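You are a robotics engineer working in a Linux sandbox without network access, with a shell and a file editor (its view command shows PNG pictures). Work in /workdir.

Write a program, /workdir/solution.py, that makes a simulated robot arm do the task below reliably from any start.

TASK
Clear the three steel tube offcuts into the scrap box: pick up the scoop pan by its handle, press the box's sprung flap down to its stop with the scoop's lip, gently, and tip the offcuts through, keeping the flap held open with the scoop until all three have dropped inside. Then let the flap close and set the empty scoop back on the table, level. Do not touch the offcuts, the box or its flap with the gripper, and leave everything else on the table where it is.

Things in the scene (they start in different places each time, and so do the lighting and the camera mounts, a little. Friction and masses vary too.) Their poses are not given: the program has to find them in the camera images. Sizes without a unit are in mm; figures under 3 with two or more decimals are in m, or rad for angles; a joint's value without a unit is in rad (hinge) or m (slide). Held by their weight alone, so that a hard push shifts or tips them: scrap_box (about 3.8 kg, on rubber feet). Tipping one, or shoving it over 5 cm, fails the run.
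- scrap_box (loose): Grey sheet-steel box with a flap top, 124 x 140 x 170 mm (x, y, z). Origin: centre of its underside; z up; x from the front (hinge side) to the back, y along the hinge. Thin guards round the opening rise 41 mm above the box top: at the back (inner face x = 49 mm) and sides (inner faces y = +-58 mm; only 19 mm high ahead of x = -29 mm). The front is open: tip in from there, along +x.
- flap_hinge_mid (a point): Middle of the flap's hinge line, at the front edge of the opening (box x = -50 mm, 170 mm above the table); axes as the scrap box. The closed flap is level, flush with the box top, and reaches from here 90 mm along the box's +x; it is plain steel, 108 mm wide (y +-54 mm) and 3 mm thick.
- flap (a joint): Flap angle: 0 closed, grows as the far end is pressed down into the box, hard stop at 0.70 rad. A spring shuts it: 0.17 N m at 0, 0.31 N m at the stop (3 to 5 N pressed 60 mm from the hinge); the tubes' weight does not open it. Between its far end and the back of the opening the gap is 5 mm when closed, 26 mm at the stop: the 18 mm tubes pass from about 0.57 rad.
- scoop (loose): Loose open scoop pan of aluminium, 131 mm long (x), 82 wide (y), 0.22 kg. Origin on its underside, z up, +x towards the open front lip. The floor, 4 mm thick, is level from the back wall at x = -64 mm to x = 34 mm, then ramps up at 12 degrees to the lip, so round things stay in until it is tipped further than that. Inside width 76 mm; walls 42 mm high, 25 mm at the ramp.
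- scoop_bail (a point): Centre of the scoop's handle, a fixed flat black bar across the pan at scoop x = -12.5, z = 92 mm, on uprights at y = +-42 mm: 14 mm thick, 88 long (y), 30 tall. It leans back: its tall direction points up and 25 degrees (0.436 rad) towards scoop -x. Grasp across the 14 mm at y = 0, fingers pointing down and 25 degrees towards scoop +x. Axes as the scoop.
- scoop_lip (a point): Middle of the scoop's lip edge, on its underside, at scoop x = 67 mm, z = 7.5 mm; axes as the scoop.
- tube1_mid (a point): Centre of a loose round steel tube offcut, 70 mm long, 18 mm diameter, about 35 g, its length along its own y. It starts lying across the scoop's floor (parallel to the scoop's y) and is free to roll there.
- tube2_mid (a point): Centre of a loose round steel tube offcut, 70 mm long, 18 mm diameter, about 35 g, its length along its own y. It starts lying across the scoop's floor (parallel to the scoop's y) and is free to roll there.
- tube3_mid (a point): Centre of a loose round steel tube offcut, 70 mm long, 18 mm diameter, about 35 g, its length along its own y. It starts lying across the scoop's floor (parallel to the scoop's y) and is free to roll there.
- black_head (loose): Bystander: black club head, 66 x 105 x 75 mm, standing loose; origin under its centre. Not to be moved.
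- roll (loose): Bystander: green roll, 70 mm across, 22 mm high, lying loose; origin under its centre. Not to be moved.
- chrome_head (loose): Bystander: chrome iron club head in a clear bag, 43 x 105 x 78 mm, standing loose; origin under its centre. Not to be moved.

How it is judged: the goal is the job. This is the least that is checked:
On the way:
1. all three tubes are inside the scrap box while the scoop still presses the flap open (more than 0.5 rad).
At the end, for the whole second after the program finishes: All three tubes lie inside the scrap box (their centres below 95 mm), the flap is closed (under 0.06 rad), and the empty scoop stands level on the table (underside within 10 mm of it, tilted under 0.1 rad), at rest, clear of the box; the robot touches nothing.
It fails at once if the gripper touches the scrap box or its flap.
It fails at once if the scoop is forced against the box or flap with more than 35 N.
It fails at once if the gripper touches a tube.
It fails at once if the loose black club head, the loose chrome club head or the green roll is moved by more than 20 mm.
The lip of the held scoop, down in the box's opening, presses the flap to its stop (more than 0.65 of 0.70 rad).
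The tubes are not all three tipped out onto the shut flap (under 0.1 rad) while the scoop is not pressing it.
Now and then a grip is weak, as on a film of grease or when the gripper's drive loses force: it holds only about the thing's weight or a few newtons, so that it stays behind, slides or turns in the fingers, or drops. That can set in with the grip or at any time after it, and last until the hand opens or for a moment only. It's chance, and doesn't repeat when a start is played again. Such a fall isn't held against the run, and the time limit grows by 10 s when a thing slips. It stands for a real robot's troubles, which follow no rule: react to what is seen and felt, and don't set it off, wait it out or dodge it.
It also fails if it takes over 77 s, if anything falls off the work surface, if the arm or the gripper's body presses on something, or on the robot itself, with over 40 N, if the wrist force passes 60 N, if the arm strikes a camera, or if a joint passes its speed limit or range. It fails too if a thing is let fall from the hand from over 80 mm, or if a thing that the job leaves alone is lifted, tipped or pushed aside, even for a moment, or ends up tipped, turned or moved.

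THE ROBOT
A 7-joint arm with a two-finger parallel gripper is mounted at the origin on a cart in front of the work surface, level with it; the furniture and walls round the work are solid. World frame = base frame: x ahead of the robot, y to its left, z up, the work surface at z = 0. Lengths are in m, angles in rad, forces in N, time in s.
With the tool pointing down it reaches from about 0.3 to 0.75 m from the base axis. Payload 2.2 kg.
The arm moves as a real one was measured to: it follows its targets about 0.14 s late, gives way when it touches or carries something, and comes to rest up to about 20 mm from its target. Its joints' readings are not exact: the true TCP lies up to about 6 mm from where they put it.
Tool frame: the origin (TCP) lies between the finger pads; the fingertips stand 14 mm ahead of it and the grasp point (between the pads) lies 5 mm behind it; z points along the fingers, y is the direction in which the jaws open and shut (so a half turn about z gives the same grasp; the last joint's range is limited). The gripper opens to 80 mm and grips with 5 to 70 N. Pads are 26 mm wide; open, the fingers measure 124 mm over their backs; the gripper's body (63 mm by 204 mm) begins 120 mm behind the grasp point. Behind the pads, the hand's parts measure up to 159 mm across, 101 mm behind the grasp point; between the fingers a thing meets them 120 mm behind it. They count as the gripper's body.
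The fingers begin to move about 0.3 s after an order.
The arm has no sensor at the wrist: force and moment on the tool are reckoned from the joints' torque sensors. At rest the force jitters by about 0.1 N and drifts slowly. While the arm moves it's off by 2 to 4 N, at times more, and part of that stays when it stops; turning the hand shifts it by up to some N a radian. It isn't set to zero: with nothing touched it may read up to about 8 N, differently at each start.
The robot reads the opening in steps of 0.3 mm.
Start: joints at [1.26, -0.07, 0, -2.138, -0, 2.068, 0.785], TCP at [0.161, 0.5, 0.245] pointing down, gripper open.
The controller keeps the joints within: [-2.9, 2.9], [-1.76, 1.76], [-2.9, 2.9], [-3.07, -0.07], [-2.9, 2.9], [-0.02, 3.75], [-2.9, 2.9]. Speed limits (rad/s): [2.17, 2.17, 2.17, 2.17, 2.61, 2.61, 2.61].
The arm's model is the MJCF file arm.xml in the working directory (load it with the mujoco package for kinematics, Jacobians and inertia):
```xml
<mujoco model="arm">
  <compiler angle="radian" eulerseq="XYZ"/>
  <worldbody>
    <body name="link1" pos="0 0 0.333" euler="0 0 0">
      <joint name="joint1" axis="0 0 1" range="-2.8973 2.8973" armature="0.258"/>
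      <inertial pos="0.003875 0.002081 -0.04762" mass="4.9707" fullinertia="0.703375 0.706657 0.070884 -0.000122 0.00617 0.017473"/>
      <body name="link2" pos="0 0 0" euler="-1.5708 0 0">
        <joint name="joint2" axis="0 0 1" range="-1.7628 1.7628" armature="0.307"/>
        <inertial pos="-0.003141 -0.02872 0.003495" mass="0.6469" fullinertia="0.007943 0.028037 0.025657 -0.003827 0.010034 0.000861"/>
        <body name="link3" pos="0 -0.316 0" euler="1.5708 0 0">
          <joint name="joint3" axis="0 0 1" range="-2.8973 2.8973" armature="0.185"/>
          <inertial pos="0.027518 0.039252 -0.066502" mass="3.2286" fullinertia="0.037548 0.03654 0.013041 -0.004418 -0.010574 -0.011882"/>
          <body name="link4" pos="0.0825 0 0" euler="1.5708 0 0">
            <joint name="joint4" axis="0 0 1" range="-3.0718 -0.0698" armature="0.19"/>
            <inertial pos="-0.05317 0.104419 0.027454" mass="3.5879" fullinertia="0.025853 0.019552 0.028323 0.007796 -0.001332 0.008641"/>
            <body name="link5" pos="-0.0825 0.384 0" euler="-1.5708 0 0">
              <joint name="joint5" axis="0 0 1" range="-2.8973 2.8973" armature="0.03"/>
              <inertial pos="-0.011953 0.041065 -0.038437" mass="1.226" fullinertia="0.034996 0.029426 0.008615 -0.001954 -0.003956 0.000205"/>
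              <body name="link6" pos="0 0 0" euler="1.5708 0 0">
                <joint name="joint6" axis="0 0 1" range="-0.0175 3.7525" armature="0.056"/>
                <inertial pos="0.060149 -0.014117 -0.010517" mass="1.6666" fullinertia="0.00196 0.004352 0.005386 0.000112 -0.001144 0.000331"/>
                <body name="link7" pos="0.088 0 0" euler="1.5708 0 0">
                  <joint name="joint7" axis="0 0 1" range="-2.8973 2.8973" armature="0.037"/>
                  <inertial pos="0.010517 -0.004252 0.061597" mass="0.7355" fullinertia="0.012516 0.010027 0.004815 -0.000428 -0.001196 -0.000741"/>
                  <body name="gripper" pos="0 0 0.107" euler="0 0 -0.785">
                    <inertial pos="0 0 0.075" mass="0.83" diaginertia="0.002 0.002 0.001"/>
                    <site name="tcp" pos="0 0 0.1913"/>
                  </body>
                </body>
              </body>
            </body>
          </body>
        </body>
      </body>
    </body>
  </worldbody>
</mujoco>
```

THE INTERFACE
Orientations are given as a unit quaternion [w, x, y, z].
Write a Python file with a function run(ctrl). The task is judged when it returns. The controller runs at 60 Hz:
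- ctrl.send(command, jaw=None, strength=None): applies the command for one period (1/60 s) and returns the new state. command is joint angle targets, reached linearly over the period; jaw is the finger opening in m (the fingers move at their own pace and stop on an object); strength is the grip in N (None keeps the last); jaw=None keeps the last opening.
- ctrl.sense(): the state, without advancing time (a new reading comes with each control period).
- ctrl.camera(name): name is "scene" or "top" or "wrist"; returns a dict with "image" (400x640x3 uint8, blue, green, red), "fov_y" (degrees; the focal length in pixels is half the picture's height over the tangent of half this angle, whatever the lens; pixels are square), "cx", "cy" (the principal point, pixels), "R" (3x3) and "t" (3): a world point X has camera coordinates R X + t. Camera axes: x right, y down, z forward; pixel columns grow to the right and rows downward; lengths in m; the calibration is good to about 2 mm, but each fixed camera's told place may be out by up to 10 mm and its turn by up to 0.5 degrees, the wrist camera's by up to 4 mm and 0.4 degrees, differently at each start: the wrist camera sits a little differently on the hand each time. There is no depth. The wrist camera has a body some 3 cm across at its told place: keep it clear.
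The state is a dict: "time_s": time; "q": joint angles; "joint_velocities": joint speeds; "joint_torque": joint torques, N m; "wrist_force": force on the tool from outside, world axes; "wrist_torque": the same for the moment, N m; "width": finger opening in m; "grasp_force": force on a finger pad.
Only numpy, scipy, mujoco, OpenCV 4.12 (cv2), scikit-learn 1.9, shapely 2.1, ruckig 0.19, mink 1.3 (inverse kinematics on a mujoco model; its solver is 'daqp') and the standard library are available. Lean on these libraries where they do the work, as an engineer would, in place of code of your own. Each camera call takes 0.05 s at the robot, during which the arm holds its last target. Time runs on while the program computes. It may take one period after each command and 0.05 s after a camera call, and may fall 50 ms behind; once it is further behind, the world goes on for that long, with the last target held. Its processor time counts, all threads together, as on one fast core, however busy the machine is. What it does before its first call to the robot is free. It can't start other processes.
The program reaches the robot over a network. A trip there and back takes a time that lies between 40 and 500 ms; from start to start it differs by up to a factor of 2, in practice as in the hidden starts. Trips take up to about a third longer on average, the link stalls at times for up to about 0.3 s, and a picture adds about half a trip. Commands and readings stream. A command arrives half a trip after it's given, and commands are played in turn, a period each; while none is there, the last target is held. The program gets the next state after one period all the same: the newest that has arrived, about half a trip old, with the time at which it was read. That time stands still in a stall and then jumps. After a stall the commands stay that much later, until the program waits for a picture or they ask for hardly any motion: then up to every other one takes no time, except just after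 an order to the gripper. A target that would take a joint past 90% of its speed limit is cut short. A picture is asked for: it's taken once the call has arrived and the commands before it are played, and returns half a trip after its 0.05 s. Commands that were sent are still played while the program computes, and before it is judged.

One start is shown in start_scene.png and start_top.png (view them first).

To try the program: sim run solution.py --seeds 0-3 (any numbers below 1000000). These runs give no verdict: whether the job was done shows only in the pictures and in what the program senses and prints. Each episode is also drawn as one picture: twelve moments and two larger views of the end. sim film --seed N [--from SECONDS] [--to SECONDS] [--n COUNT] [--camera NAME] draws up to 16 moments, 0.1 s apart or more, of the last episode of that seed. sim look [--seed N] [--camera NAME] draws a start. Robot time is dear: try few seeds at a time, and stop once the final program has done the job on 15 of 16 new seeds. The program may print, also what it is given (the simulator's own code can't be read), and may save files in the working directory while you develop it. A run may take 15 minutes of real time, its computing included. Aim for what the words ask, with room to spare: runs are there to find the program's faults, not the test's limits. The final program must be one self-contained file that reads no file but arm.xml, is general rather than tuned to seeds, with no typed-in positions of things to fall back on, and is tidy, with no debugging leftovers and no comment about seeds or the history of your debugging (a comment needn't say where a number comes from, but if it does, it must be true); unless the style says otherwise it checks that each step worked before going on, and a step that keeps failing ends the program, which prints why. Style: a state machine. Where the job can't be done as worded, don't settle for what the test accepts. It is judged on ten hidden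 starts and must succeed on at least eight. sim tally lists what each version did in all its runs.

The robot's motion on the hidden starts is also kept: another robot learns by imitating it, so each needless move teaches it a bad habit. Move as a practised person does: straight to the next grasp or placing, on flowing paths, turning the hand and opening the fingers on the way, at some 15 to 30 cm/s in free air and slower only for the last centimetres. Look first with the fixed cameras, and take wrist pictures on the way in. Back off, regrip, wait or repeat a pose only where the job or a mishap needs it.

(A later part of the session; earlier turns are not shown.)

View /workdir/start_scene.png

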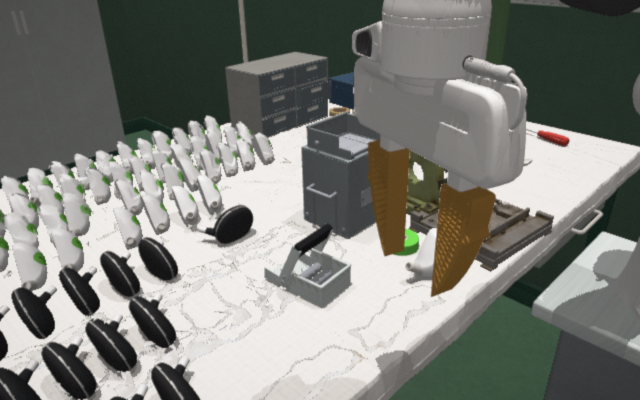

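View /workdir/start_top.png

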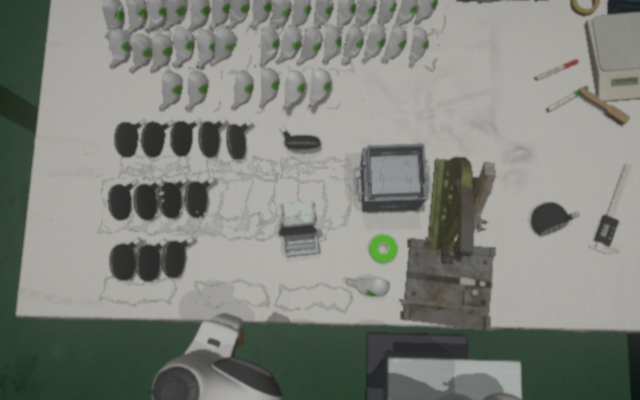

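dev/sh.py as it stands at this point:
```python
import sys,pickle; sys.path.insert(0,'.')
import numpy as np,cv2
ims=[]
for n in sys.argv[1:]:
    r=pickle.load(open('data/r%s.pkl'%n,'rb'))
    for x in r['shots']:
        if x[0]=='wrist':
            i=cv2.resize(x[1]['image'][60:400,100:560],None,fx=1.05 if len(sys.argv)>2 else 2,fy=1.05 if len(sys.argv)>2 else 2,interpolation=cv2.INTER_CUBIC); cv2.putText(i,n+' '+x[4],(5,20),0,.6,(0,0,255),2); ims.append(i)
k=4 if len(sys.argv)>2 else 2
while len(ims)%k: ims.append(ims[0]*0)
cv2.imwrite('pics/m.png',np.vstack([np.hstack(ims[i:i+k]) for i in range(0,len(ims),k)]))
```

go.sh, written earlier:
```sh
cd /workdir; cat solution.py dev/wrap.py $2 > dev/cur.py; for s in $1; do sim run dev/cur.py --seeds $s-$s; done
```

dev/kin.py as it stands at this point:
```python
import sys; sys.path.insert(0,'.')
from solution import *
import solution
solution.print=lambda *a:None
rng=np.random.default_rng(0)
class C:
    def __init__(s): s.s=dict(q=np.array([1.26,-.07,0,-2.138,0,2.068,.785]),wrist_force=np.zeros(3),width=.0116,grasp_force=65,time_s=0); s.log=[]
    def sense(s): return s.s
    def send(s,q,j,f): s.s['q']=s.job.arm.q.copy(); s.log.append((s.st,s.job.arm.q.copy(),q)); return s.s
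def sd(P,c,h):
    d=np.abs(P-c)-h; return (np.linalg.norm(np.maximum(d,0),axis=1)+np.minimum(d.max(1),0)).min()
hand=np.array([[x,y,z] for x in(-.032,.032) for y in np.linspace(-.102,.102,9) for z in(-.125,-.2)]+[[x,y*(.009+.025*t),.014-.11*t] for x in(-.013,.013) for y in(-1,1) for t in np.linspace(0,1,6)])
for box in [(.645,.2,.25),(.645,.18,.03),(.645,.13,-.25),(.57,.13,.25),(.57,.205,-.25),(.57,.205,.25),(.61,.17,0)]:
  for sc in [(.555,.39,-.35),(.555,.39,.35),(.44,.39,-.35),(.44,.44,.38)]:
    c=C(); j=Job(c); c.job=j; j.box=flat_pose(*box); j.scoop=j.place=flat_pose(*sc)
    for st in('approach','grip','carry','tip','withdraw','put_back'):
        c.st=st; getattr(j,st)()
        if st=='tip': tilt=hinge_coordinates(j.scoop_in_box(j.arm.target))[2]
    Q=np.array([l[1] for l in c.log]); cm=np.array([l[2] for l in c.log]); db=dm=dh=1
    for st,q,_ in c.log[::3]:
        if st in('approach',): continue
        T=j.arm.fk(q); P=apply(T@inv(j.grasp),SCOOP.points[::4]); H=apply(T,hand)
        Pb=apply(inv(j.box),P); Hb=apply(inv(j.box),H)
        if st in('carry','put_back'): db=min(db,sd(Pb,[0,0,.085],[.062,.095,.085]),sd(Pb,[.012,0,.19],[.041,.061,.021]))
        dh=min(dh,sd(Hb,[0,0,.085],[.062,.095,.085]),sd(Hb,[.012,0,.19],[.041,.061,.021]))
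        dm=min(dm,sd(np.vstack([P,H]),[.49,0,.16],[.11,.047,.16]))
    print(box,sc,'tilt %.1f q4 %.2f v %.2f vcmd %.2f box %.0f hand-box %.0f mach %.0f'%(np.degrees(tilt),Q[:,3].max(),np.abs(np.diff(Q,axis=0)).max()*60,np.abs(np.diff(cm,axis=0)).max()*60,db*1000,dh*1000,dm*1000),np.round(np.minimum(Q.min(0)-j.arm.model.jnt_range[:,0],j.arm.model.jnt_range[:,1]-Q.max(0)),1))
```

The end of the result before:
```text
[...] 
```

```bash
cd /workdir; cat > dev/f_weak.py <<'E'
_w=[0]
def fault(j,jaw,strength):
    if _w[0]==0 and j.arm.committed: _w[0]=1
    if _w[0]==1 and jaw>0.02: _w[0]=2
    return jaw,(5 if _w[0]==1 else strength)
E
F='^ *[0-9.]* s  \(appr\|withd\|sight\|let\|insp\)\|printed\|1 run'
bash go.sh 154 dev/f_weak.py | grep -v "$F"; python dev/sh.py 17 17
sed -i 's/for sc in \[.*\]:/for sc in [(.555,.37,.48),(.555,.38,-.3),(.44,.38,.48)]:/; s/for box in \[.*\]:/for box in [(.57,.205,-.25),(.57,.205,.25),(.6,.205,.25)]:/' dev/kin.py; OPENBLAS_NUM_THREADS=1 python dev/kin.py
```

```bash
cd /workdir; cp $(ls -t pics/film_*_154.png | head -1) pics/last.png
```

View /workdir/pics/last.png

```text
seed 154: ran (33.52 s, 0.5 s of it while the program computed)
  peaks (forces smoothed over 0.04 s; joint_speed as a share of its limit): {'wrist_N': 11.92, 'joint_speed': 0.54}
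      0.0 s  survey
        [0.58922706 0.17790561] -0.1269448865937091 0.5471040186698923 0.4164370979876415
       scoop [11.6 -6.9  1.2 -0.7  2.9 -5.4] 0.67
      2.8 s  grip
      4.5 s  carry
       moved [ 0.5  0.7  2.5 -0.4 -4.5  0.6] 0.55
       box [ 0.3 -0.8  1.3  3.2 -1.8  0.6] 0.6
      6.7 s  tip
       end [0.026 0.006 0.925] 53.0
      9.6 s  press
       press 9.8 5.9 9.4 [ 0.0194 -0.0052  0.9679]
       moved [-1.3 -1.5  9.1  0.6 -0.2  0.5] 0.54
       change 0.01 False
     13.5 s  put_back
       moved [  1.1   1.6 -11.5  -0.1   3.7   0.4] 0.53
       scoop [-3.7 -0.8  0.2 -0.6  0.7  2.2] 0.58
     18.0 s  grip
     19.6 s  carry
       moved [ 0.7  0.8  0.1  0.2 -5.9  0.6] 0.57
       box [-0.4  0.1  0.2  3.1 -1.3  0.6] 0.6
     21.8 s  tip
       end [0.026 0.006 0.925] 53.0
     24.4 s  press
       press 9.8 10.7 0.8 [0.0273 0.0055 0.9287]
       moved [ 0.2  0.1 -0.3  0.2 -2.   0.5] 0.57
       change 0.02 True
     28.3 s  put_back
       scoop [ 0.2  0.2  0.2 -1.5 -0.2 -1. ] 0.58
    Done.
    /workdir/data/r17.pkl
seed 154 drawn, picture: /workdir/pics/film_27_154.png
(0.57, 0.205, -0.25) (0.555, 0.37, 0.48) tilt 55.0 q4 -1.03 v 1.13 vcmd 1.45 box 2 hand-box -1 mach 108 [1.6 1.  2.9 0.6 2.4 0.7 2.1]
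(0.57, 0.205, -0.25) (0.555, 0.38, -0.3) tilt 55.0 q4 -1.03 v 1.05 vcmd 1.45 box 16 hand-box -1 mach 108 [1.6 1.  2.9 0.6 2.2 1.2 2.1]
(0.57, 0.205, -0.25) (0.44, 0.38, 0.48) tilt 55.0 q4 -1.03 v 1.09 vcmd 1.57 box 31 hand-box -1 mach 108 [1.6 1.  2.9 0.5 2.  0.7 2.1]
(0.57, 0.205, 0.25) (0.555, 0.37, 0.48) tilt 54.5 q4 -0.74 v 1.10 vcmd 1.87 box 11 hand-box -0 mach 75 [1.6 0.9 2.9 0.3 2.6 0.7 2.1]
(0.57, 0.205, 0.25) (0.555, 0.38, -0.3) tilt 54.5 q4 -0.74 v 1.10 vcmd 1.87 box 8 hand-box -0 mach 75 [1.6 0.9 2.9 0.3 2.2 1.1 2.1]
(0.57, 0.205, 0.25) (0.44, 0.38, 0.48) tilt 54.5 q4 -0.74 v 1.10 vcmd 1.87 box 35 hand-box -0 mach 75 [1.6 0.9 2.9 0.3 2.  0.7 2.1]
(0.6, 0.205, 0.25) (0.555, 0.37, 0.48) tilt 50.0 q4 -0.75 v 1.10 vcmd 1.83 box 19 hand-box 2 mach 69 [1.6 0.9 2.9 0.4 2.6 0.7 2.1]
(0.6, 0.205, 0.25) (0.555, 0.38, -0.3) tilt 50.0 q4 -0.75 v 1.10 vcmd 1.83 box 15 hand-box 2 mach 69 [1.6 0.9 2.9 0.4 2.2 1.1 2.1]
(0.6, 0.205, 0.25) (0.44, 0.38, 0.48) tilt 50.0 q4 -0.75 v 1.10 vcmd 1.83 box 37 hand-box 2 mach 69 [1.6 0.9 2.9 0.4 2.  0.7 2.1]
```

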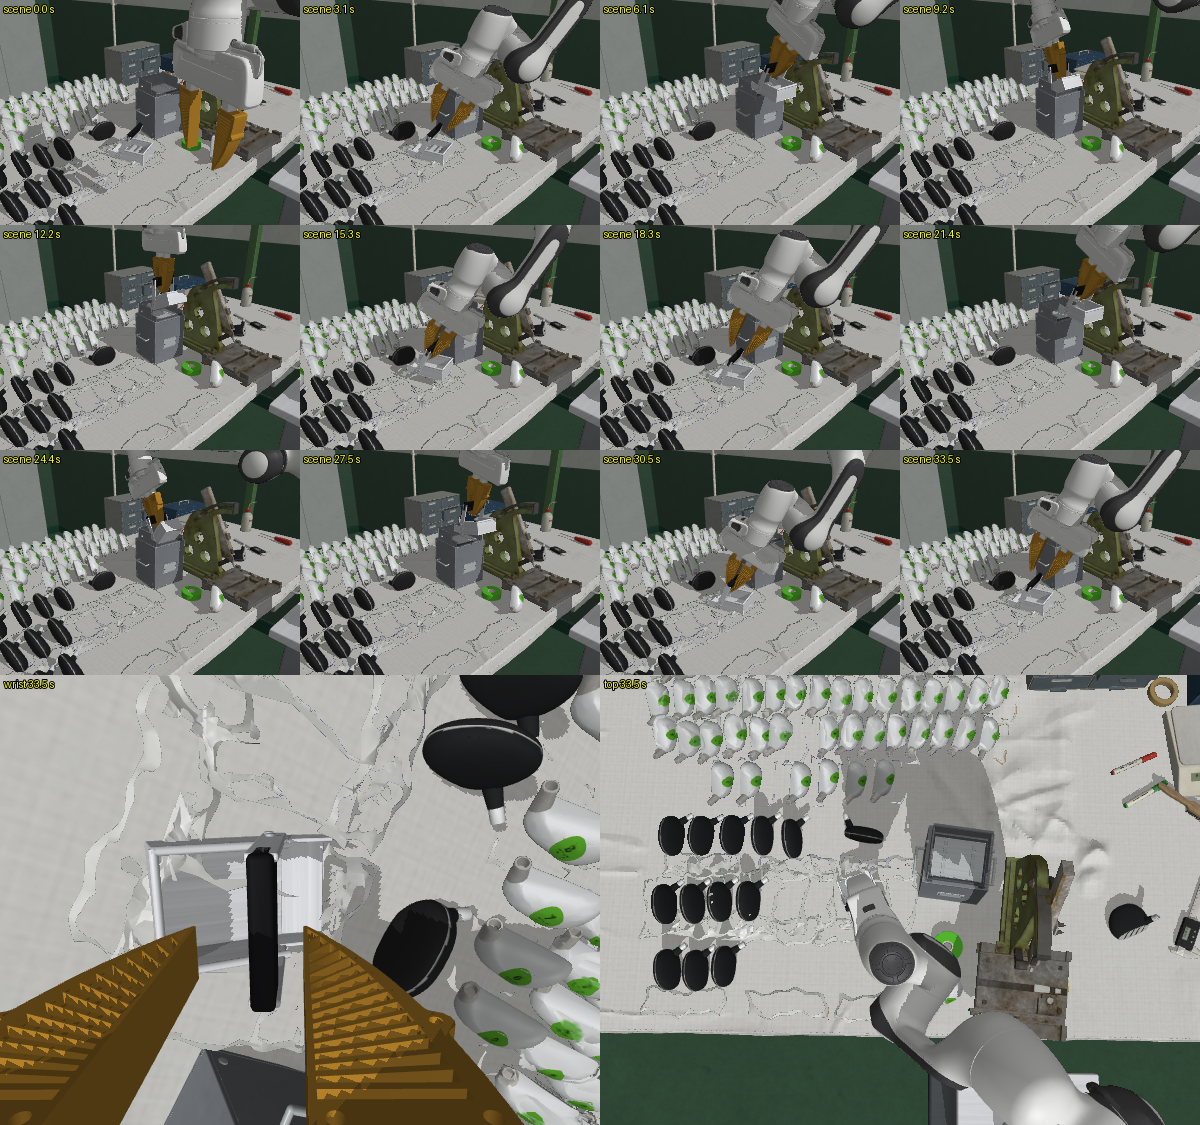

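```bash
cd /workdir; sed -i 's/db=min(db,sd(Pb,\[0,0,.085\],\[.062,.095,.085\])/db=min(db,sd(Pb,[0,0,.085],[.062,.07,.085]),sd(Pb,[0,0,.095],[.035,.097,.02])/' dev/kin.py; OPENBLAS_NUM_THREADS=1 python dev/kin.py | cut -c1-100
cp solution.py dev/solution_dbg.py; sed -i '/#D$/d' solution.py; python -m pyflakes solution.py 2>&1 | head; awk 'length>120' solution.py; cat solution.py
```

```text
(0.57, 0.205, -0.25) (0.555, 0.37, 0.48) tilt 55.0 q4 -1.03 v 1.13 vcmd 1.45 box 14 hand-box -1 mach
(0.57, 0.205, -0.25) (0.555, 0.38, -0.3) tilt 55.0 q4 -1.03 v 1.05 vcmd 1.45 box 22 hand-box -1 mach
(0.57, 0.205, -0.25) (0.44, 0.38, 0.48) tilt 55.0 q4 -1.03 v 1.09 vcmd 1.57 box 40 hand-box -1 mach 
(0.57, 0.205, 0.25) (0.555, 0.37, 0.48) tilt 54.5 q4 -0.74 v 1.10 vcmd 1.87 box 12 hand-box -0 mach 
(0.57, 0.205, 0.25) (0.555, 0.38, -0.3) tilt 54.5 q4 -0.74 v 1.10 vcmd 1.87 box 14 hand-box -0 mach 
(0.57, 0.205, 0.25) (0.44, 0.38, 0.48) tilt 54.5 q4 -0.74 v 1.10 vcmd 1.87 box 35 hand-box -0 mach 7
(0.6, 0.205, 0.25) (0.555, 0.37, 0.48) tilt 50.0 q4 -0.75 v 1.10 vcmd 1.83 box 21 hand-box 2 mach 69
(0.6, 0.205, 0.25) (0.555, 0.38, -0.3) tilt 50.0 q4 -0.75 v 1.10 vcmd 1.83 box 15 hand-box 2 mach 69
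(0.6, 0.205, 0.25) (0.44, 0.38, 0.48) tilt 50.0 q4 -0.75 v 1.10 vcmd 1.83 box 37 hand-box 2 mach 69 
"""Tip three tube offcuts from a scoop through the sprung flap of a scrap box.

A state machine (see Job) drives an arm with feed-forward and integral correction (see Arm). Things are
found by matching edge models to the pictures: roughly in the fixed cameras, finely in the wrist camera.
Poses are 4x4 matrices; lengths are in metres unless a name or comment says otherwise.
"""
from collections import Counter, deque

import cv2
import mink
import mujoco
import numpy as np
import ruckig
from scipy.interpolate import BSpline, CubicSpline
from scipy.ndimage import maximum_filter1d
from scipy.spatial.transform import Rotation

DT = 1 / 60


# ---------------------------------------------------------------- poses

def pose(p=(0, 0, 0), R=None):
    T = np.eye(4)
    T[:3, 3] = p
    if R is not None:
        T[:3, :3] = R
    return T


def rot(axis, angle):
    return Rotation.from_euler(axis, angle).as_matrix()


def flat_pose(x, y, yaw, z=0.0):
    return pose((x, y, z), rot("z", yaw))


def inv(T):
    return pose(-T[:3, :3].T @ T[:3, 3], T[:3, :3].T)


def apply(T, P):
    return np.asarray(P) @ T[:3, :3].T + T[:3, 3]


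def yaw_of(T):
    return np.arctan2(-T[0, 1], T[1, 1])


def levelled(T):
    return flat_pose(T[0, 3], T[1, 3], yaw_of(T), T[2, 3])


def nudge(T, v):
    """T moved by a translation and a rotation vector given in its own frame."""
    return T @ pose(v[:3], Rotation.from_rotvec(v[3:]).as_matrix())


def offset(A, B):
    """The nudge that takes A to B."""
    D = inv(A) @ B
    return np.r_[D[:3, 3], Rotation.from_matrix(D[:3, :3]).as_rotvec()]


def spline(points):
    """A smooth curve on [0, 1] from the first point to the last, drawn towards the others."""
    k = min(3, len(points) - 1)
    knots = np.r_[np.zeros(k), np.linspace(0, 1, len(points) - k + 1), np.ones(k)]
    return BSpline(knots, np.array(points, float), k)


def curve(*poses):
    """A spline of poses."""
    track = spline([offset(poses[0], T) for T in poses])
    return lambda u: nudge(poses[0], track(u))


# ---------------------------------------------------------------- the things

class Shape:
    """A rigid thing made of blocks, with points sampled along the blocks' edges."""

    def __init__(self, blocks, step):
        self.frames = np.array([inv(T) for T, _ in blocks])
        self.halves = np.array([half for _, half in blocks])
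        points, tangents = [], []
        for T, half in blocks:
            for k in range(3):
                count = int(2 * half[k] / step)
                if count < 2:
                    continue
                for a, b in ((-1, -1), (-1, 1), (1, -1), (1, 1)):
                    P = np.tile(np.roll([0.0, a, b], k) * half, (count, 1))
                    P[:, k] = ((np.arange(count) + 0.5) / count * 2 - 1) * half[k]
                    points.append(apply(T, P))
                    tangents.append(np.tile(T[:3, k], (count, 1)))
        self.points, self.tangents = np.concatenate(points), np.concatenate(tangents)

    def hides(self, eye, P):
        """Which of the points P the blocks hide from the eye (both in the shape's frame)."""
        R, t = self.frames[:, :3, :3], self.frames[:, :3, 3]
        o = (R @ eye + t)[:, :, None]
        d = R @ (P - eye).T
        d[np.abs(d) < 1e-9] = 1e-9
        h = self.halves[:, :, None] - 1e-4
        a, b = (-h - o) / d, (h - o) / d
        near, far = np.minimum(a, b).max(1), np.maximum(a, b).min(1)
        return ((near < far) & (near < 1)).any(0)


def block(x, y, z):
    """A block from its extents in mm."""
    lo, hi = np.array([x, y, z]).T / 1000
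    return pose((lo + hi) / 2), np.abs(hi - lo) / 2


def pitched(centre, size, pitch):
    """A block from its centre and size in mm, turned about y."""
    return pose(np.array(centre) / 1000, rot("y", pitch)), np.array(size) / 2000


BAR_LEAN = 0.436
BAR = np.array([-0.0125, 0, 0.092])
LIP = np.array([0.067, 0, 0.0075])
HEEL = np.array([0.034, 0, 0])  # where the scoop's underside bends up towards the lip
RAMP = np.arctan2(LIP[2], LIP[0] - HEEL[0])
HINGE = np.array([-0.05, 0, 0.17])
FLAP_STOP = 0.70
SCOOP_WEIGHT, TUBES_WEIGHT = 2.2, 1.0

BOX = Shape([block((-62, 62), (-70, 70), (0, 170)), block((-46, 40), (-54, 54), (168, 170.3)),  # body, flap
             block((49, 52), (-61, 61), (170, 211))]  # back guard
            + [part for s in (-1, 1) for part in (block((-29, 49), (s * 58, s * 61), (170, 211)),  # side guard
                                                  block((-50, -29), (s * 58, s * 61), (170, 189)))], 0.007)
SCOOP = Shape([pitched(BAR * 1000, (13.5, 87, 28), -BAR_LEAN), pitched((50.7, 0, 5.7), (33.8, 76, 4), -0.21),
               block((-64, -61), (-41, 41), (0, 40)), block((-65.3, -60.3), (-41.7, 41.7), (40, 42.5))]
              + [part for s in (-1, 1) for part in (
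                  block((-61, 34), (s * 38, s * 41), (0, 40)),  # side wall
                  block((-60.3, 34), (s * 37.3, s * 41.7), (40, 42.5)),  # its rolled rim
                  block((34, 66), (s * 38, s * 41), (3.5, 26)),  # ramp wall
                  pitched((3.7, s * 42.4, 60.3), (15.6, 4.8, 96), -BAR_LEAN))], 0.004)  # upright

# The tool in the scoop's frame. The bar is taken deep in the fingers, which spares the arm's reach.
GRASP = pose(BAR, rot("y", -BAR_LEAN) @ [[0, 1, 0], [1, 0, 0], [0, 0, -1]]) @ pose((0, 0, 0.02))
STAND_OFF = pose((0, 0, -0.075))
JAW_OPEN, GRIP = 0.05, 65.0


def at_hinge(past, above, tilt):
    """The scoop in the box's frame: heel `past` the hinge, underside `above` it, nose down by `tilt`."""
    return pose(HINGE, rot("y", tilt)) @ pose(np.array([past, 0, above]) - HEEL)


def hinge_coordinates(S):
    """The inverse of at_hinge."""
    past, _, above = HEEL - apply(inv(S), HINGE)
    return np.array([past, above, np.arctan2(-S[2, 0], S[0, 0])])


def at_stop(tilt):
    """Hinge coordinates at which the scoop, at this tilt, has the flap at its stop."""
    slope = np.tan(tilt - FLAP_STOP)
    past = np.clip(0.0045 / slope, 0.026, 0.03)
    return past, max(past * slope, (past + LIP[0] - HEEL[0]) * slope - LIP[2]), tilt


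def flap_angle(S):
    """How far the scoop, at S in the box's frame, presses the flap down."""
    x, _, z = (apply(S, [HEEL, LIP]) - HINGE).T
    return np.arctan2(-z, x)[x > 0.01].max(initial=0.0)


def spring_force(angle, lever):
    """The flap spring's force at a distance from the hinge, eased in from the first touch."""
    return np.interp(angle, (0, 0.1, FLAP_STOP), (0, 0.19, 0.31)) / lever


def flap_normal(angle):
    return np.array([np.sin(angle), 0, np.cos(angle)])


# ---------------------------------------------------------------- vision

class View:
    """One picture with its calibration."""
    PAD = 60

    def __init__(self, shot):
        self.image = shot["image"]
        self.f = self.image.shape[0] / 2 / np.tan(np.radians(shot["fov_y"]) / 2)
        self.c = np.array([shot["cx"], shot["cy"]])
        self.T = pose(shot["t"], shot["R"])
        self.eye = inv(self.T)[:3, 3]
        self.grey = cv2.cvtColor(self.image, cv2.COLOR_BGR2GRAY).astype(np.float32)
        log = cv2.GaussianBlur(np.log(self.grey + 20), (0, 0), 0.7)
        self.gx, self.gy = (cv2.Sobel(log, cv2.CV_32F, *k, scale=1 / 8) for k in ((1, 0), (0, 1)))
        blue, _, red = cv2.split(cv2.blur(self.image, (3, 3)).astype(np.float32))
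        fingers = (red > 1.8 * blue + 15).astype(np.uint8)
        self.usable = 1 - cv2.dilate(fingers, np.ones((7, 7))).astype(np.float32)
        self.edges = self._edge_maps()

    def _edge_maps(self):
        """Edge strength in eight directions, at half size and padded; hidden parts get a middling value."""
        size, direction = cv2.cartToPolar(self.gx, self.gy)
        strength = size ** 2 / (size ** 2 + 0.03 ** 2)
        sector = (direction * (128 / np.pi)).astype(np.uint8)
        maps = []
        for k in range(8):
            share = np.clip(1.5 - np.abs((np.arange(256) / 16 - k + 4) % 8 - 4), 0, 1).astype(np.float32)
            m = (strength * cv2.LUT(sector, share) - 0.15) * self.usable + 0.15
            m = cv2.resize(m, None, fx=0.5, fy=0.5, interpolation=cv2.INTER_AREA)
            maps.append(np.pad(cv2.GaussianBlur(m, (0, 0), 0.7), self.PAD, constant_values=0.15))
        return np.array(maps)

    def project(self, P):
        X = apply(self.T, P)
        return X[..., :2] / np.maximum(X[..., 2:], 1e-3) * self.f + self.c

    def on_plane(self, uv, z):
        d = np.c_[(uv - self.c) / self.f, np.ones(len(uv))] @ self.T[:3, :3]
        return self.eye + d * ((z - self.eye[2]) / d[:, 2:])


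def sample(image, uv):
    uv = uv.astype(np.float32)
    return cv2.remap(image, uv[..., 0], uv[..., 1], cv2.INTER_LINEAR, borderValue=0)


def outline(shape, T, view, cover):
    """The visible edge points: in the shape's frame, in pixels, and their normals in the picture."""
    keep = ~shape.hides(apply(inv(T), view.eye), shape.points)
    for other, To in cover:
        keep[keep] = ~other.hides(apply(inv(To), view.eye), apply(inv(To) @ T, shape.points[keep]))
    P = shape.points[keep]
    uv = view.project(apply(T, P))
    along = view.project(apply(T, P + 1e-3 * shape.tangents[keep])) - uv
    length = np.linalg.norm(along, axis=1) + 1e-9
    keep = length > 0.35 * np.median(length)
    return P[keep], uv[keep], (along[:, ::-1] * [1, -1] / length[:, None])[keep]


def search(shape, guesses, view, radius, cover, count):
    """Slide each guess up to `radius` pixels across the picture; return the poses that match best."""
    r, found = radius // 2, []
    for T in guesses:
        _, uv, n = outline(shape, T, view, cover)
        bins = np.round(np.arctan2(n[:, 1], n[:, 0]) / np.pi * 8).astype(int) % 8
        corner = np.round((uv - 0.5) / 2).astype(int) + view.PAD - r
        inside = ((corner >= 0) & (corner + 2 * r + 1 <= view.edges.shape[:0:-1])).all(1)
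        total = np.zeros((2 * r + 1, 2 * r + 1), np.float32)
        for k, (u, v) in zip(bins[inside], corner[inside]):
            total += view.edges[k, v:v + 2 * r + 1, u:u + 2 * r + 1]
        depth = apply(view.T @ T, shape.points.mean(0))[2]
        for _ in range(2):
            v, u = np.unravel_index(total.argmax(), total.shape)
            shift = np.array([u - r, v - r, 0]) * 2 * depth / view.f @ view.T[:3, :3]
            found.append((total[v, u] / len(uv), pose(shift) @ T))
            total[max(v - 2, 0):v + 3, max(u - 2, 0):u + 3] = 0
    return [T for _, T in sorted(found, key=lambda f: -f[0])[:count]]


def edge_terms(shape, T, view, reach, cover):
    """For each visible edge point: Jacobian, distance to the picture's edge (pixels), and its strength."""
    P, uv, n = outline(shape, T, view, cover)
    keep = sample(view.usable, uv[None])[0] > 0.99
    P, uv, n = P[keep], uv[keep], n[keep]
    if len(P) < 30:
        return np.zeros((1, 6)), np.zeros(1), np.zeros(1)
    steps = np.arange(-reach, reach + 0.1, 0.5)
    at = uv[:, None] + steps[:, None] * n[:, None]
    gx, gy = sample(view.gx, at), sample(view.gy, at)
    across = np.abs(gx * n[:, :1] + gy * n[:, 1:])
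    g = across * (across / (np.hypot(gx, gy) + 1e-6)) ** 4
    peak = np.zeros_like(g)
    peak[:, 1:-1] = g[:, 1:-1] * (g[:, 1:-1] >= np.maximum(g[:, :-2], g[:, 2:]))
    strength = peak / (peak + 0.03) * np.exp(-2 * (steps / reach) ** 2)
    C = view.T @ T
    X = apply(C, P)
    dX = np.c_[n, -(n * X[:, :2]).sum(1) / X[:, 2]] * view.f / X[:, 2:] @ C[:3, :3]
    return np.c_[dX, np.cross(P, dX)], steps[strength.argmax(1)], strength.max(1)


def locate(shape, prior, spread, view, radius, variants=((0, 0, 0, 0, 0, 0),), about=np.eye(4), cover=()):
    """The shape's pose in a picture, and how well its edges match (0 to 1).

    `spread` is the prior's uncertainty and `variants` are nudges to start from, both in the frame `about`.
    """
    A = inv(about)
    adjoint = np.kron(np.eye(2), A[:3, :3])
    adjoint[:3, 3:] = np.cross(A[:3, 3], A[:3, :3].T).T
    W = adjoint.T / np.square(spread) @ adjoint
    results = []
    for T in search(shape, [nudge(prior @ about, v) @ A for v in variants], view, radius, cover, 3):
        for reach in (5, 4, 3, 2.5, 2.5):
            J, r, w = edge_terms(shape, T, view, reach, cover)
            v, back = np.zeros(6), offset(T, prior)
            for _ in range(4):
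                k = 0.1 * w ** 2 / (1 + ((r - J @ v) / (0.3 * reach)) ** 2)
                v = np.linalg.solve(J.T * k @ J + W, J.T * k @ r + W @ back)
            T = nudge(T, v)
        results.append((T, edge_terms(shape, T, view, 2.5, cover)[2].mean()))
    return max(results, key=lambda result: result[1])


def yaws(*angles):
    return [(0, 0, 0, 0, 0, a) for a in angles]


def in_both(shape, guess, top, scene):
    """Refine a standing thing in both fixed cameras; their errors are averaged."""
    A, match_a = locate(shape, guess, (0.02, 0.02, 0.0005, 0.002, 0.002, 0.1), top, 6)
    B, match_b = locate(shape, A, (0.02, 0.02, 0.003, 0.005, 0.005, 0.03), scene, 20)
    middle = nudge(A, offset(A, B) / 2)
    return flat_pose(*middle[:2, 3], yaw_of(middle)), (match_a + match_b) / 2


def find_box(top, scene):
    """Match a pale flap in a dark surround over the whole workspace, as seen at the box's height."""
    cell = 0.003
    xs, ys = np.arange(0.2, 0.9, cell), np.arange(-0.6, 0.7, cell)
    X, Y = np.meshgrid(xs, ys, indexing="ij")
    plan = sample(top.grey, top.project(np.dstack([X, Y, np.full_like(X, HINGE[2])])))
    U, V = np.mgrid[-32:33, -32:33] * cell
    found = []
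    for yaw in np.radians(np.arange(-44, 45, 4)):
        x, y = np.cos(yaw) * U + np.sin(yaw) * V, np.cos(yaw) * V - np.sin(yaw) * U
        template = np.ones(U.shape, np.float32)
        template[(x > -0.085) & (x < 0.062) & (abs(y) < 0.07)] = 0.3
        template[(x > -0.05) & (x < 0.04) & (abs(y) < 0.054)] = 0.85
        match = cv2.matchTemplate(plan, template, cv2.TM_CCOEFF_NORMED)
        i, j = np.unravel_index(match.argmax(), match.shape)
        found.append((match[i, j], xs[i + 32], ys[j + 32], yaw))
    return in_both(BOX, flat_pose(*max(found)[1:]), top, scene)


def black_streaks(top):
    """Centre and heading of every dark patch within reach that has the handle's size."""
< truncated lines 348-540 >
...)], qs)
        request, timing = ruckig.InputParameter(1), ruckig.Trajectory(1)
        request.target_position = [track.x[-1]]
        request.max_velocity, request.max_acceleration, request.max_jerk = [1.0], [2.6], [12.0]
        ruckig.Ruckig(1).calculate(request, timing)
        for t in np.arange(DT, timing.duration + DT, DT):
            self.step(track(timing.at_time(min(t, timing.duration))[0][0]))
            if each(timing.duration - t):
                self.brake()
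                return True
        return False

    def move(self, poses, speed, **options):
        return self.follow(curve(self.target, *poses), speed, **options)

    def view(self, camera):
        shot = self.ctrl.camera(camera)
        self.state = self.ctrl.sense()
        return View(shot)


# ---------------------------------------------------------------- the job

class Job:
    """Each state is a method that returns the next state, or None when the job is over."""
    BEFORE_BOX = (-0.05, 0.04, -0.04)  # hinge coordinates of the waypoint from which the box is viewed
    ASIDE = 0.015  # that waypoint lies this far towards the side that the scoop comes from
    FAR_MATCH, NEAR_MATCH = 0.3, 0.36  # the least edge match that counts, in the fixed and wrist cameras
    FORCE_LIMIT, LAG_LIMIT = 26.0, 0.02  # beyond these the scoop is taken to be blocked

    def __init__(self, ctrl):
        self.arm = Arm(ctrl)
        self.lookout = self.arm.target  # where the arm hides nothing from the fixed cameras
        self.box = self.scoop = self.place = None  # the box; where the scoop last stood; where it first stood
        self.grasp = GRASP  # the tool in the scoop's frame
        self.bare_force = self.bare_flap = self.failure = None
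        self.tipped = self.pressed = self.emptied = self.fell_loaded = False
        self.tries = Counter()

    def run(self):
        state = self.survey
        while state:
            print(f"{self.arm.state['time_s']:5.1f} s  {state.__name__}")
            try:
                state = state()
            except Slip:
                state = self.slipped
            except Abort as reason:
                state = self.put_back if self.arm.holding and not self.failure else None
                self.failure = self.failure or reason
        if self.failure:
            print(f"Stopped: {self.failure}.")
        elif self.fell_loaded:
            print("Finished, but the scoop fell with tubes in it: any that it spilled are not in the box.")
        else:
            print("Done.")

    def attempt(self, what, limit):
        self.tries[what] += 1
        if self.tries[what] > limit:
            raise Abort(f"could not {what} in {limit} tries")

    # Paths

    def scoop_in_box(self, tool):
        return inv(self.box) @ tool @ inv(self.grasp)

    def tool_at(self, coordinates):
        """The tool's pose for hinge coordinates. The scoop is centred by the time its lip is at the guards."""
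        side = np.sign(apply(inv(self.box), self.place[:3, 3])[1])
        out = np.clip((-0.01 - coordinates[0]) / 0.04, 0, 1)
        return self.box @ pose((0, side * self.ASIDE * out ** 2, 0)) @ at_hinge(*coordinates) @ self.grasp

    def hinge_path(self, *waypoints):
        """A path in hinge coordinates; any sideways offset of the start fades out early on."""
        start = self.arm.target
        track = spline([hinge_coordinates(self.scoop_in_box(start)), *waypoints])
        rest = offset(self.tool_at(track(0)), start)
        return lambda u: nudge(self.tool_at(track(u)), rest * max(0.0, 1 - u / 0.25) ** 2)

    def way_out(self):
        """The path that lifts and levels the scoop, so that the flap follows it shut."""
        past, above, tilt = hinge_coordinates(self.scoop_in_box(self.arm.target))
        return self.hinge_path((past - 0.003, above + 0.012, 0.7 * tilt),
                               (min(past, 0.005), 0.042, 0.2 * tilt), self.BEFORE_BOX)

    def route(self, tool):
        """Waypoints that keep the scoop clear of the box, from `tool` to above where the scoop stands."""
        near, home = inv(self.box) @ tool, inv(self.box) @ self.scoop @ self.grasp
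        near[1, 3], home[2, 3] = home[1, 3], near[2, 3]
        return [self.box @ near, self.box @ home]

    def above_its_stand(self):
        return np.linalg.norm((self.arm.target - self.scoop @ self.grasp)[:2, 3]) < 0.03

    def steepest_tilt(self):
        """The tilt at which the lip's edge alone bears on the open flap, or as near as the arm reaches."""
        q = self.arm.ik(self.tool_at(at_stop(np.radians(42))), self.arm.q, 10)
        for tilt in np.radians(np.arange(42.5, 55.1, 0.5)):
            q = self.arm.ik(self.tool_at(at_stop(tilt)), q)
            if q[3] > (-0.76 if tilt > 0.8 else -0.66):  # the elbow is nearly straight
                break
        return tilt

    # Forces and checks

    @property
    def weight(self):
        return np.array([0, 0, -SCOOP_WEIGHT - (0 if self.tipped else TUBES_WEIGHT)])

    def bear_flap(self):
        """Feed the flap spring's force forward, and let the arm give way near the flap's stop."""
        angle = flap_angle(self.scoop_in_box(self.arm.target))
        self.arm.load = self.weight + spring_force(angle, 0.05) * self.box[:3, :3] @ flap_normal(angle)
        self.arm.trimming = angle < 0.55

    def blocked(self):
        return np.linalg.norm(self.arm.force - self.bare_force) > self.FORCE_LIMIT or self.arm.off_path > self.LAG_LIMIT

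    def check_grasp(self, view):
        """See how the scoop lies in the fingers; if it has moved there, the grip is no longer trusted."""
        tool = self.arm.tool
        expected = tool @ inv(self.grasp)
        slides = [(0, 0, z, 0, 0, 0) for z in (-0.012, 0, 0.012, 0.024)]
        turns = [(0, 0, 0.006, 0, a, 0) for a in (-0.12, 0.12)]
        seen, match = locate(SCOOP, expected, (0.01, 0.003, 0.02, 0.005, 0.1, 0.005), view, 40, slides + turns, GRASP)
        shift = np.linalg.norm(apply(seen, [LIP, BAR]) - apply(expected, [LIP, BAR]), axis=1).max()
        self.arm.trusted &= match > self.NEAR_MATCH and shift < 0.008
        if match > self.NEAR_MATCH:
            self.grasp = inv(seen) @ tool

    # States

    def survey(self):
        """Find the box and the scoop with the fixed cameras."""
        self.attempt("find the box and the scoop standing on the table", 4)
        top, scene = self.arm.view("top"), self.arm.view("scene")
        box, box_match = find_box(top, scene)
        scoop, scoop_match = find_scoop(top, scene)
        if min(box_match, scoop_match) < self.FAR_MATCH:
            return self.survey
        self.scoop = scoop
        if self.place is None:
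            self.box = box
        return self.approach

    def approach(self):
        self.arm.jaw = JAW_OPEN
        hover = self.scoop @ GRASP @ STAND_OFF
        self.arm.move([hover @ pose((0, 0, -0.05)), hover], 0.3)
        return self.sight_scoop

    def sight_scoop(self):
        """Find the scoop standing level below the open hand."""
        scoop, match = locate(SCOOP, self.scoop, (0.02, 0.02, 0.004, 0.01, 0.01, 0.1),
                              self.arm.view("wrist"), 44, yaws(-0.12, -0.06, 0, 0.06, 0.12))
        if match < self.NEAR_MATCH:
            return self.stand_clear
        scoop = levelled(scoop)
        if self.place is None:  # the fixed cameras err alike for the scoop and the box
            self.place, self.box = scoop, pose(scoop[:3, 3] - self.scoop[:3, 3]) @ self.box
        self.scoop = scoop
        in_place = np.linalg.norm(offset(self.place, scoop)[:2]) < 0.02
        clear = np.abs(apply(inv(self.box) @ scoop, SCOOP.points)[:, :2]).max(1).min() > 0.11
        return None if self.emptied and (in_place or clear) else self.grip

    def grip(self):
        self.attempt("get a firm grip on the handle", 4)
        arm, goal = self.arm, self.scoop @ GRASP

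        def close_on_arrival(left):
            if left < 0.3:
                arm.jaw = 0.0

        arm.move([goal @ pose((0, 0, -0.045)), goal], 0.16, each=close_on_arrival)
        arm.hold(0.6, until=lambda: arm.state["width"] < 0.035)
        arm.trimming = False
        firm = arm.hold(1.2, until=lambda: min(arm.grips) > 0.7 * GRIP)
        if not (firm and 0.008 < arm.state["width"] < 0.018):
            return self.let_go
        # The jaws centre and square the bar; in their own plane it stays as it stood.
        self.grasp = nudge(GRASP, offset(goal, arm.tool) * (1, 0, 1, 0, 1, 0))
        arm.holding = arm.trusted = arm.trimming = True
        arm.grip_width = arm.state["width"]
        return self.carry

    def carry(self):
        goal = self.tool_at(self.BEFORE_BOX)
        self.arm.load = self.weight
        self.arm.move([*reversed(self.route(goal)), goal], 0.27)
        return self.put_back if self.emptied else self.sight_box

    def sight_box(self):
        """Measure the held scoop and the box in one picture, so that the camera's errors cancel."""
        arm = self.arm
        view = arm.view("wrist")
        self.check_grasp(view)
        if not arm.trusted:
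            return self.put_back
        box, match = locate(BOX, self.box, (0.02, 0.02, 0.004, 0.01, 0.01, 0.05), view, 40,
                            yaws(-0.025, 0.025), cover=[(SCOOP, arm.tool @ inv(self.grasp))])
        if match < self.NEAR_MATCH:
            self.attempt("see the box from close by", 2)
            return self.sight_box
        self.box = levelled(box)
        if not self.tipped:
            self.bare_flap = flap_profile(box, view)
        return self.tip

    def tip(self):
        """Bring the scoop in over the hinge and tip it, pressing the flap down ahead of the tubes."""
        self.attempt("press the flap to its stop and get the tubes through", 4)
        arm = self.arm
        past, above, tilt = end = at_stop(self.steepest_tilt())
        if self.tipped:  # tubes may lie on the flap, so the lip lands near the hinge
            way_in = [(-0.025, 0.035, 0.1), (-0.004, 0.012, 0.4), (0.002, 0.007, 0.65)]
        else:
            way_in = [(0.02, 0.03, -0.04), (0.041, 0.004, -0.03), (0.041, 0.001, 0.2), (0.03, 0.006, 0.55)]
        self.bare_force, self.pressed = arm.force, False

        def each(_):
            self.bear_flap()
            # Once the tubes roll, backing out would spill them off the open front of the box.
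            arm.committed = hinge_coordinates(self.scoop_in_box(arm.target))[2] > 0.03
            self.tipped |= arm.committed
            return self.blocked()

        stopped = arm.follow(self.hinge_path(*way_in, (past, above + 0.005, tilt - 0.02), end), 0.15, 1.0, each)
        return self.withdraw if stopped else self.press

    def press(self):
        """Lean on the flap a little harder than its spring pushes back, and hold it while the tubes drop."""
        arm = self.arm
        normal = self.box[:3, :3] @ flap_normal(FLAP_STOP)
        past, _, tilt = hinge_coordinates(self.scoop_in_box(arm.target))
        on_edge = tilt > FLAP_STOP + RAMP - 0.02
        wanted = spring_force(FLAP_STOP, past + (LIP[0] - HEEL[0]) * on_edge) + 4.5

        def overshoot():
            return (arm.target[:3, 3] - arm.tool[:3, 3]) @ normal

        for force in np.linspace((arm.load - self.weight) @ normal, wanted, 30):
            arm.load = self.weight + force * normal
            arm.step(arm.q)
            if overshoot() > 0.01 or self.blocked():
                break
        arm.hold(0.8)
        felt = (arm.force - self.bare_force) @ normal
        # Short of the stop something is in the way; far past it the scoop is sliding in the fingers.
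        arm.trusted &= overshoot() < 0.01
        self.pressed = arm.trusted and overshoot() > -0.002 and felt > spring_force(FLAP_STOP, 0.06)
        return self.withdraw

    def withdraw(self):
        self.arm.follow(self.way_out(), 0.22, each=lambda _: self.bear_flap())
        self.arm.committed = False
        return self.inspect

    def inspect(self):
        """The tubes are through if the flap was at its stop and now looks as bare and shut as at first."""
        view = self.arm.view("wrist")
        self.check_grasp(view)
        box, match = locate(BOX, self.box, (0.004, 0.004, 0.004, 0.01, 0.01, 0.01), view, 12,
                            cover=[(SCOOP, self.arm.tool @ inv(self.grasp))])
        if match > self.NEAR_MATCH:
            self.box = levelled(box)
        change = profile_change(self.bare_flap, flap_profile(box, view))
        self.emptied = self.pressed and change < 0.25
        return self.tip if self.arm.trusted and not self.emptied else self.put_back

    def put_back(self):
        """Set the scoop down: where it stood, if it has hardly left there, or else in its first place."""
        arm = self.arm
        arm.trimming, arm.load = True, self.weight
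        S = self.scoop_in_box(arm.target)
        if hinge_coordinates(S)[0] > -0.04 and abs(S[1, 3]) < 0.03 and S[2, 3] > 0.1:
            arm.follow(self.way_out(), 0.25)
        if not self.above_its_stand():
            self.scoop = self.place
        if not arm.trusted:  # it may hang lower than it did, so it is looked at before it lands
            low = pose((0, 0, 0.045)) @ self.scoop @ self.grasp
            if arm.target[2, 3] > low[2, 3] + 0.01:
                arm.move([*self.route(arm.target), low], 0.3)
            self.check_grasp(arm.view("wrist"))
        arm.move([*self.route(arm.target), self.scoop @ self.grasp], 0.27, gently=2.0)
        arm.holding = arm.trusted = arm.trimming = False
        return self.let_go

    def let_go(self):
        arm = self.arm
        arm.jaw, arm.load = JAW_OPEN, np.zeros(3)
        if not arm.hold(2.0, until=lambda: arm.state["width"] > 0.02):
            raise Abort("the gripper does not open")
        arm.trimming = True
        arm.move([arm.target @ STAND_OFF], 0.2)
        return None if self.failure else self.sight_scoop

    def slipped(self):
        """A scoop that is still in the fingers is set down and taken afresh; a lost one is looked for."""
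        arm = self.arm
        arm.committed = False
        arm.brake()
        if arm.holding:
            return self.put_back
        arm.jaw, arm.load, arm.trimming = JAW_OPEN, np.zeros(3), True
        height = (arm.target - self.scoop @ self.grasp)[2, 3]
        self.fell_loaded |= height > 0.08 and not self.pressed
        if not self.above_its_stand() or height > 0.12:
            return self.stand_clear
        arm.move([self.scoop @ GRASP @ STAND_OFF], 0.15)
        return self.sight_scoop

    def stand_clear(self):
        """Take the arm out of the fixed cameras' view."""
        above = self.arm.target @ STAND_OFF
        turn = pose((*self.lookout[:2, 3], max(above[2, 3], self.lookout[2, 3])), self.lookout[:3, :3])
        self.arm.move([above, turn, self.lookout], 0.3)
        return self.survey


def run(ctrl):
    Job(ctrl).run()
```

```bash
cd /workdir; python - <<'E'
exec(open('dev/ed.py').read())
s=s.replace("self.fell_loaded","self.may_have_spilled")
rep('''"Finished, but the scoop fell with tubes in it: any that it spilled are not in the box."''','''"Finished, but after a fall or a broken-off pour: tubes may have been spilled beside the box."''')
rep('''        self.emptied = self.pressed and change < 0.25
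''','''        self.may_have_spilled |= change > self.FLAP_CHANGE
        self.emptied = self.pressed and change <= self.FLAP_CHANGE
''')
rep('''    FORCE_LIMIT, LAG''','''    FLAP_CHANGE = 0.25  # a new edge this strong on the flap is taken for a tube
    FORCE_LIMIT, LAG''')
rep('''        S = self.scoop_in_box(arm.target)
        if hinge_coordinates(S)[0] > -0.04 and abs(S[1, 3]) < 0.03 and S[2, 3] > 0.1:
''','''        if self.over_box():
''')
rep('''    def above_its_stand''','''    def over_box(self):
        S = self.scoop_in_box(self.arm.target)
        return hinge_coordinates(S)[0] > -0.04 and abs(S[1, 3]) < 0.03 and S[2, 3] > 0.1

    def above_its_stand''')
rep('''        above = self.arm.target @ STAND_OFF
''','''        if self.place is not None and self.over_box():
            self.arm.follow(self.way_out(), 0.25)
        above = self.arm.target @ STAND_OFF
''')
rep('''        return np.linalg.norm(self.arm.force - self.bare_force) > self.FORCE_LIMIT or self.arm.off_path > self.LAG_LIMIT
''','''        force = np.linalg.norm(self.arm.force - self.bare_force)
        return force > self.FORCE_LIMIT or self.arm.off_path > self.LAG_LIMIT
''')
save()
E
cat > dev/fmt.sh <<'E'
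awk '/^ +[0-9.]+ s  /{printf "%s ",$3; next} /printed|drawn| run/{next} {print}'
E
sim run solution.py --seeds 1000-1007 | sh dev/fmt.sh
```

```text
seed 1000: ran (18.49 s, 0.37 s of it while the program computed)
  peaks (forces smoothed over 0.04 s; joint_speed as a share of its limit): {'wrist_N': 8.77, 'joint_speed': 0.54}
survey approach sight_scoop grip carry sight_box tip press withdraw inspect put_back let_go sight_scoop     Done.
seed 1001: ran (18.76 s, 0.32 s of it while the program computed)
  peaks (forces smoothed over 0.04 s; joint_speed as a share of its limit): {'wrist_N': 6.96, 'joint_speed': 0.53}
survey approach sight_scoop grip carry sight_box tip press withdraw inspect put_back let_go sight_scoop     Done.
seed 1002: ran (24.82 s, 0.4 s of it while the program computed)
  peaks (forces smoothed over 0.04 s; joint_speed as a share of its limit): {'wrist_N': 9.06, 'joint_speed': 0.53}
survey approach sight_scoop grip carry slipped put_back let_go sight_scoop grip carry sight_box tip press withdraw inspect put_back let_go sight_scoop     Done.
seed 1003: ran (19.15 s, 0.37 s of it while the program computed)
  peaks (forces smoothed over 0.04 s; joint_speed as a share of its limit): {'wrist_N': 8.78, 'joint_speed': 0.53}
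survey approach sight_scoop grip carry sight_box tip press withdraw inspect put_back let_go sight_scoop     Done.
seed 1004: ran (18.57 s, 0.27 s of it while the program computed)
  peaks (forces smoothed over 0.04 s; joint_speed as a share of its limit): {'wrist_N': 9.26, 'joint_speed': 0.51}
survey approach sight_scoop grip carry sight_box tip press withdraw inspect put_back let_go sight_scoop     Done.
seed 1005: ran (19.0 s, 0.38 s of it while the program computed)
  peaks (forces smoothed over 0.04 s; joint_speed as a share of its limit): {'wrist_N': 10.3, 'joint_speed': 0.53}
survey approach sight_scoop grip carry sight_box tip press withdraw inspect put_back let_go sight_scoop     Done.
seed 1006: ran (23.06 s, 0.42 s of it while the program computed)
  peaks (forces smoothed over 0.04 s; joint_speed as a share of its limit): {'wrist_N': 6.97, 'joint_speed': 0.53}
survey approach sight_scoop grip carry slipped put_back let_go sight_scoop grip carry sight_box tip press withdraw inspect put_back let_go sight_scoop     Done.
seed 1007: ran (18.87 s, 0.37 s of it while the program computed)
  peaks (forces smoothed over 0.04 s; joint_speed as a share of its limit): {'wrist_N': 9.56, 'joint_speed': 0.52}
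survey approach sight_scoop grip carry sight_box tip press withdraw inspect put_back let_go sight_scoop     Done.
```

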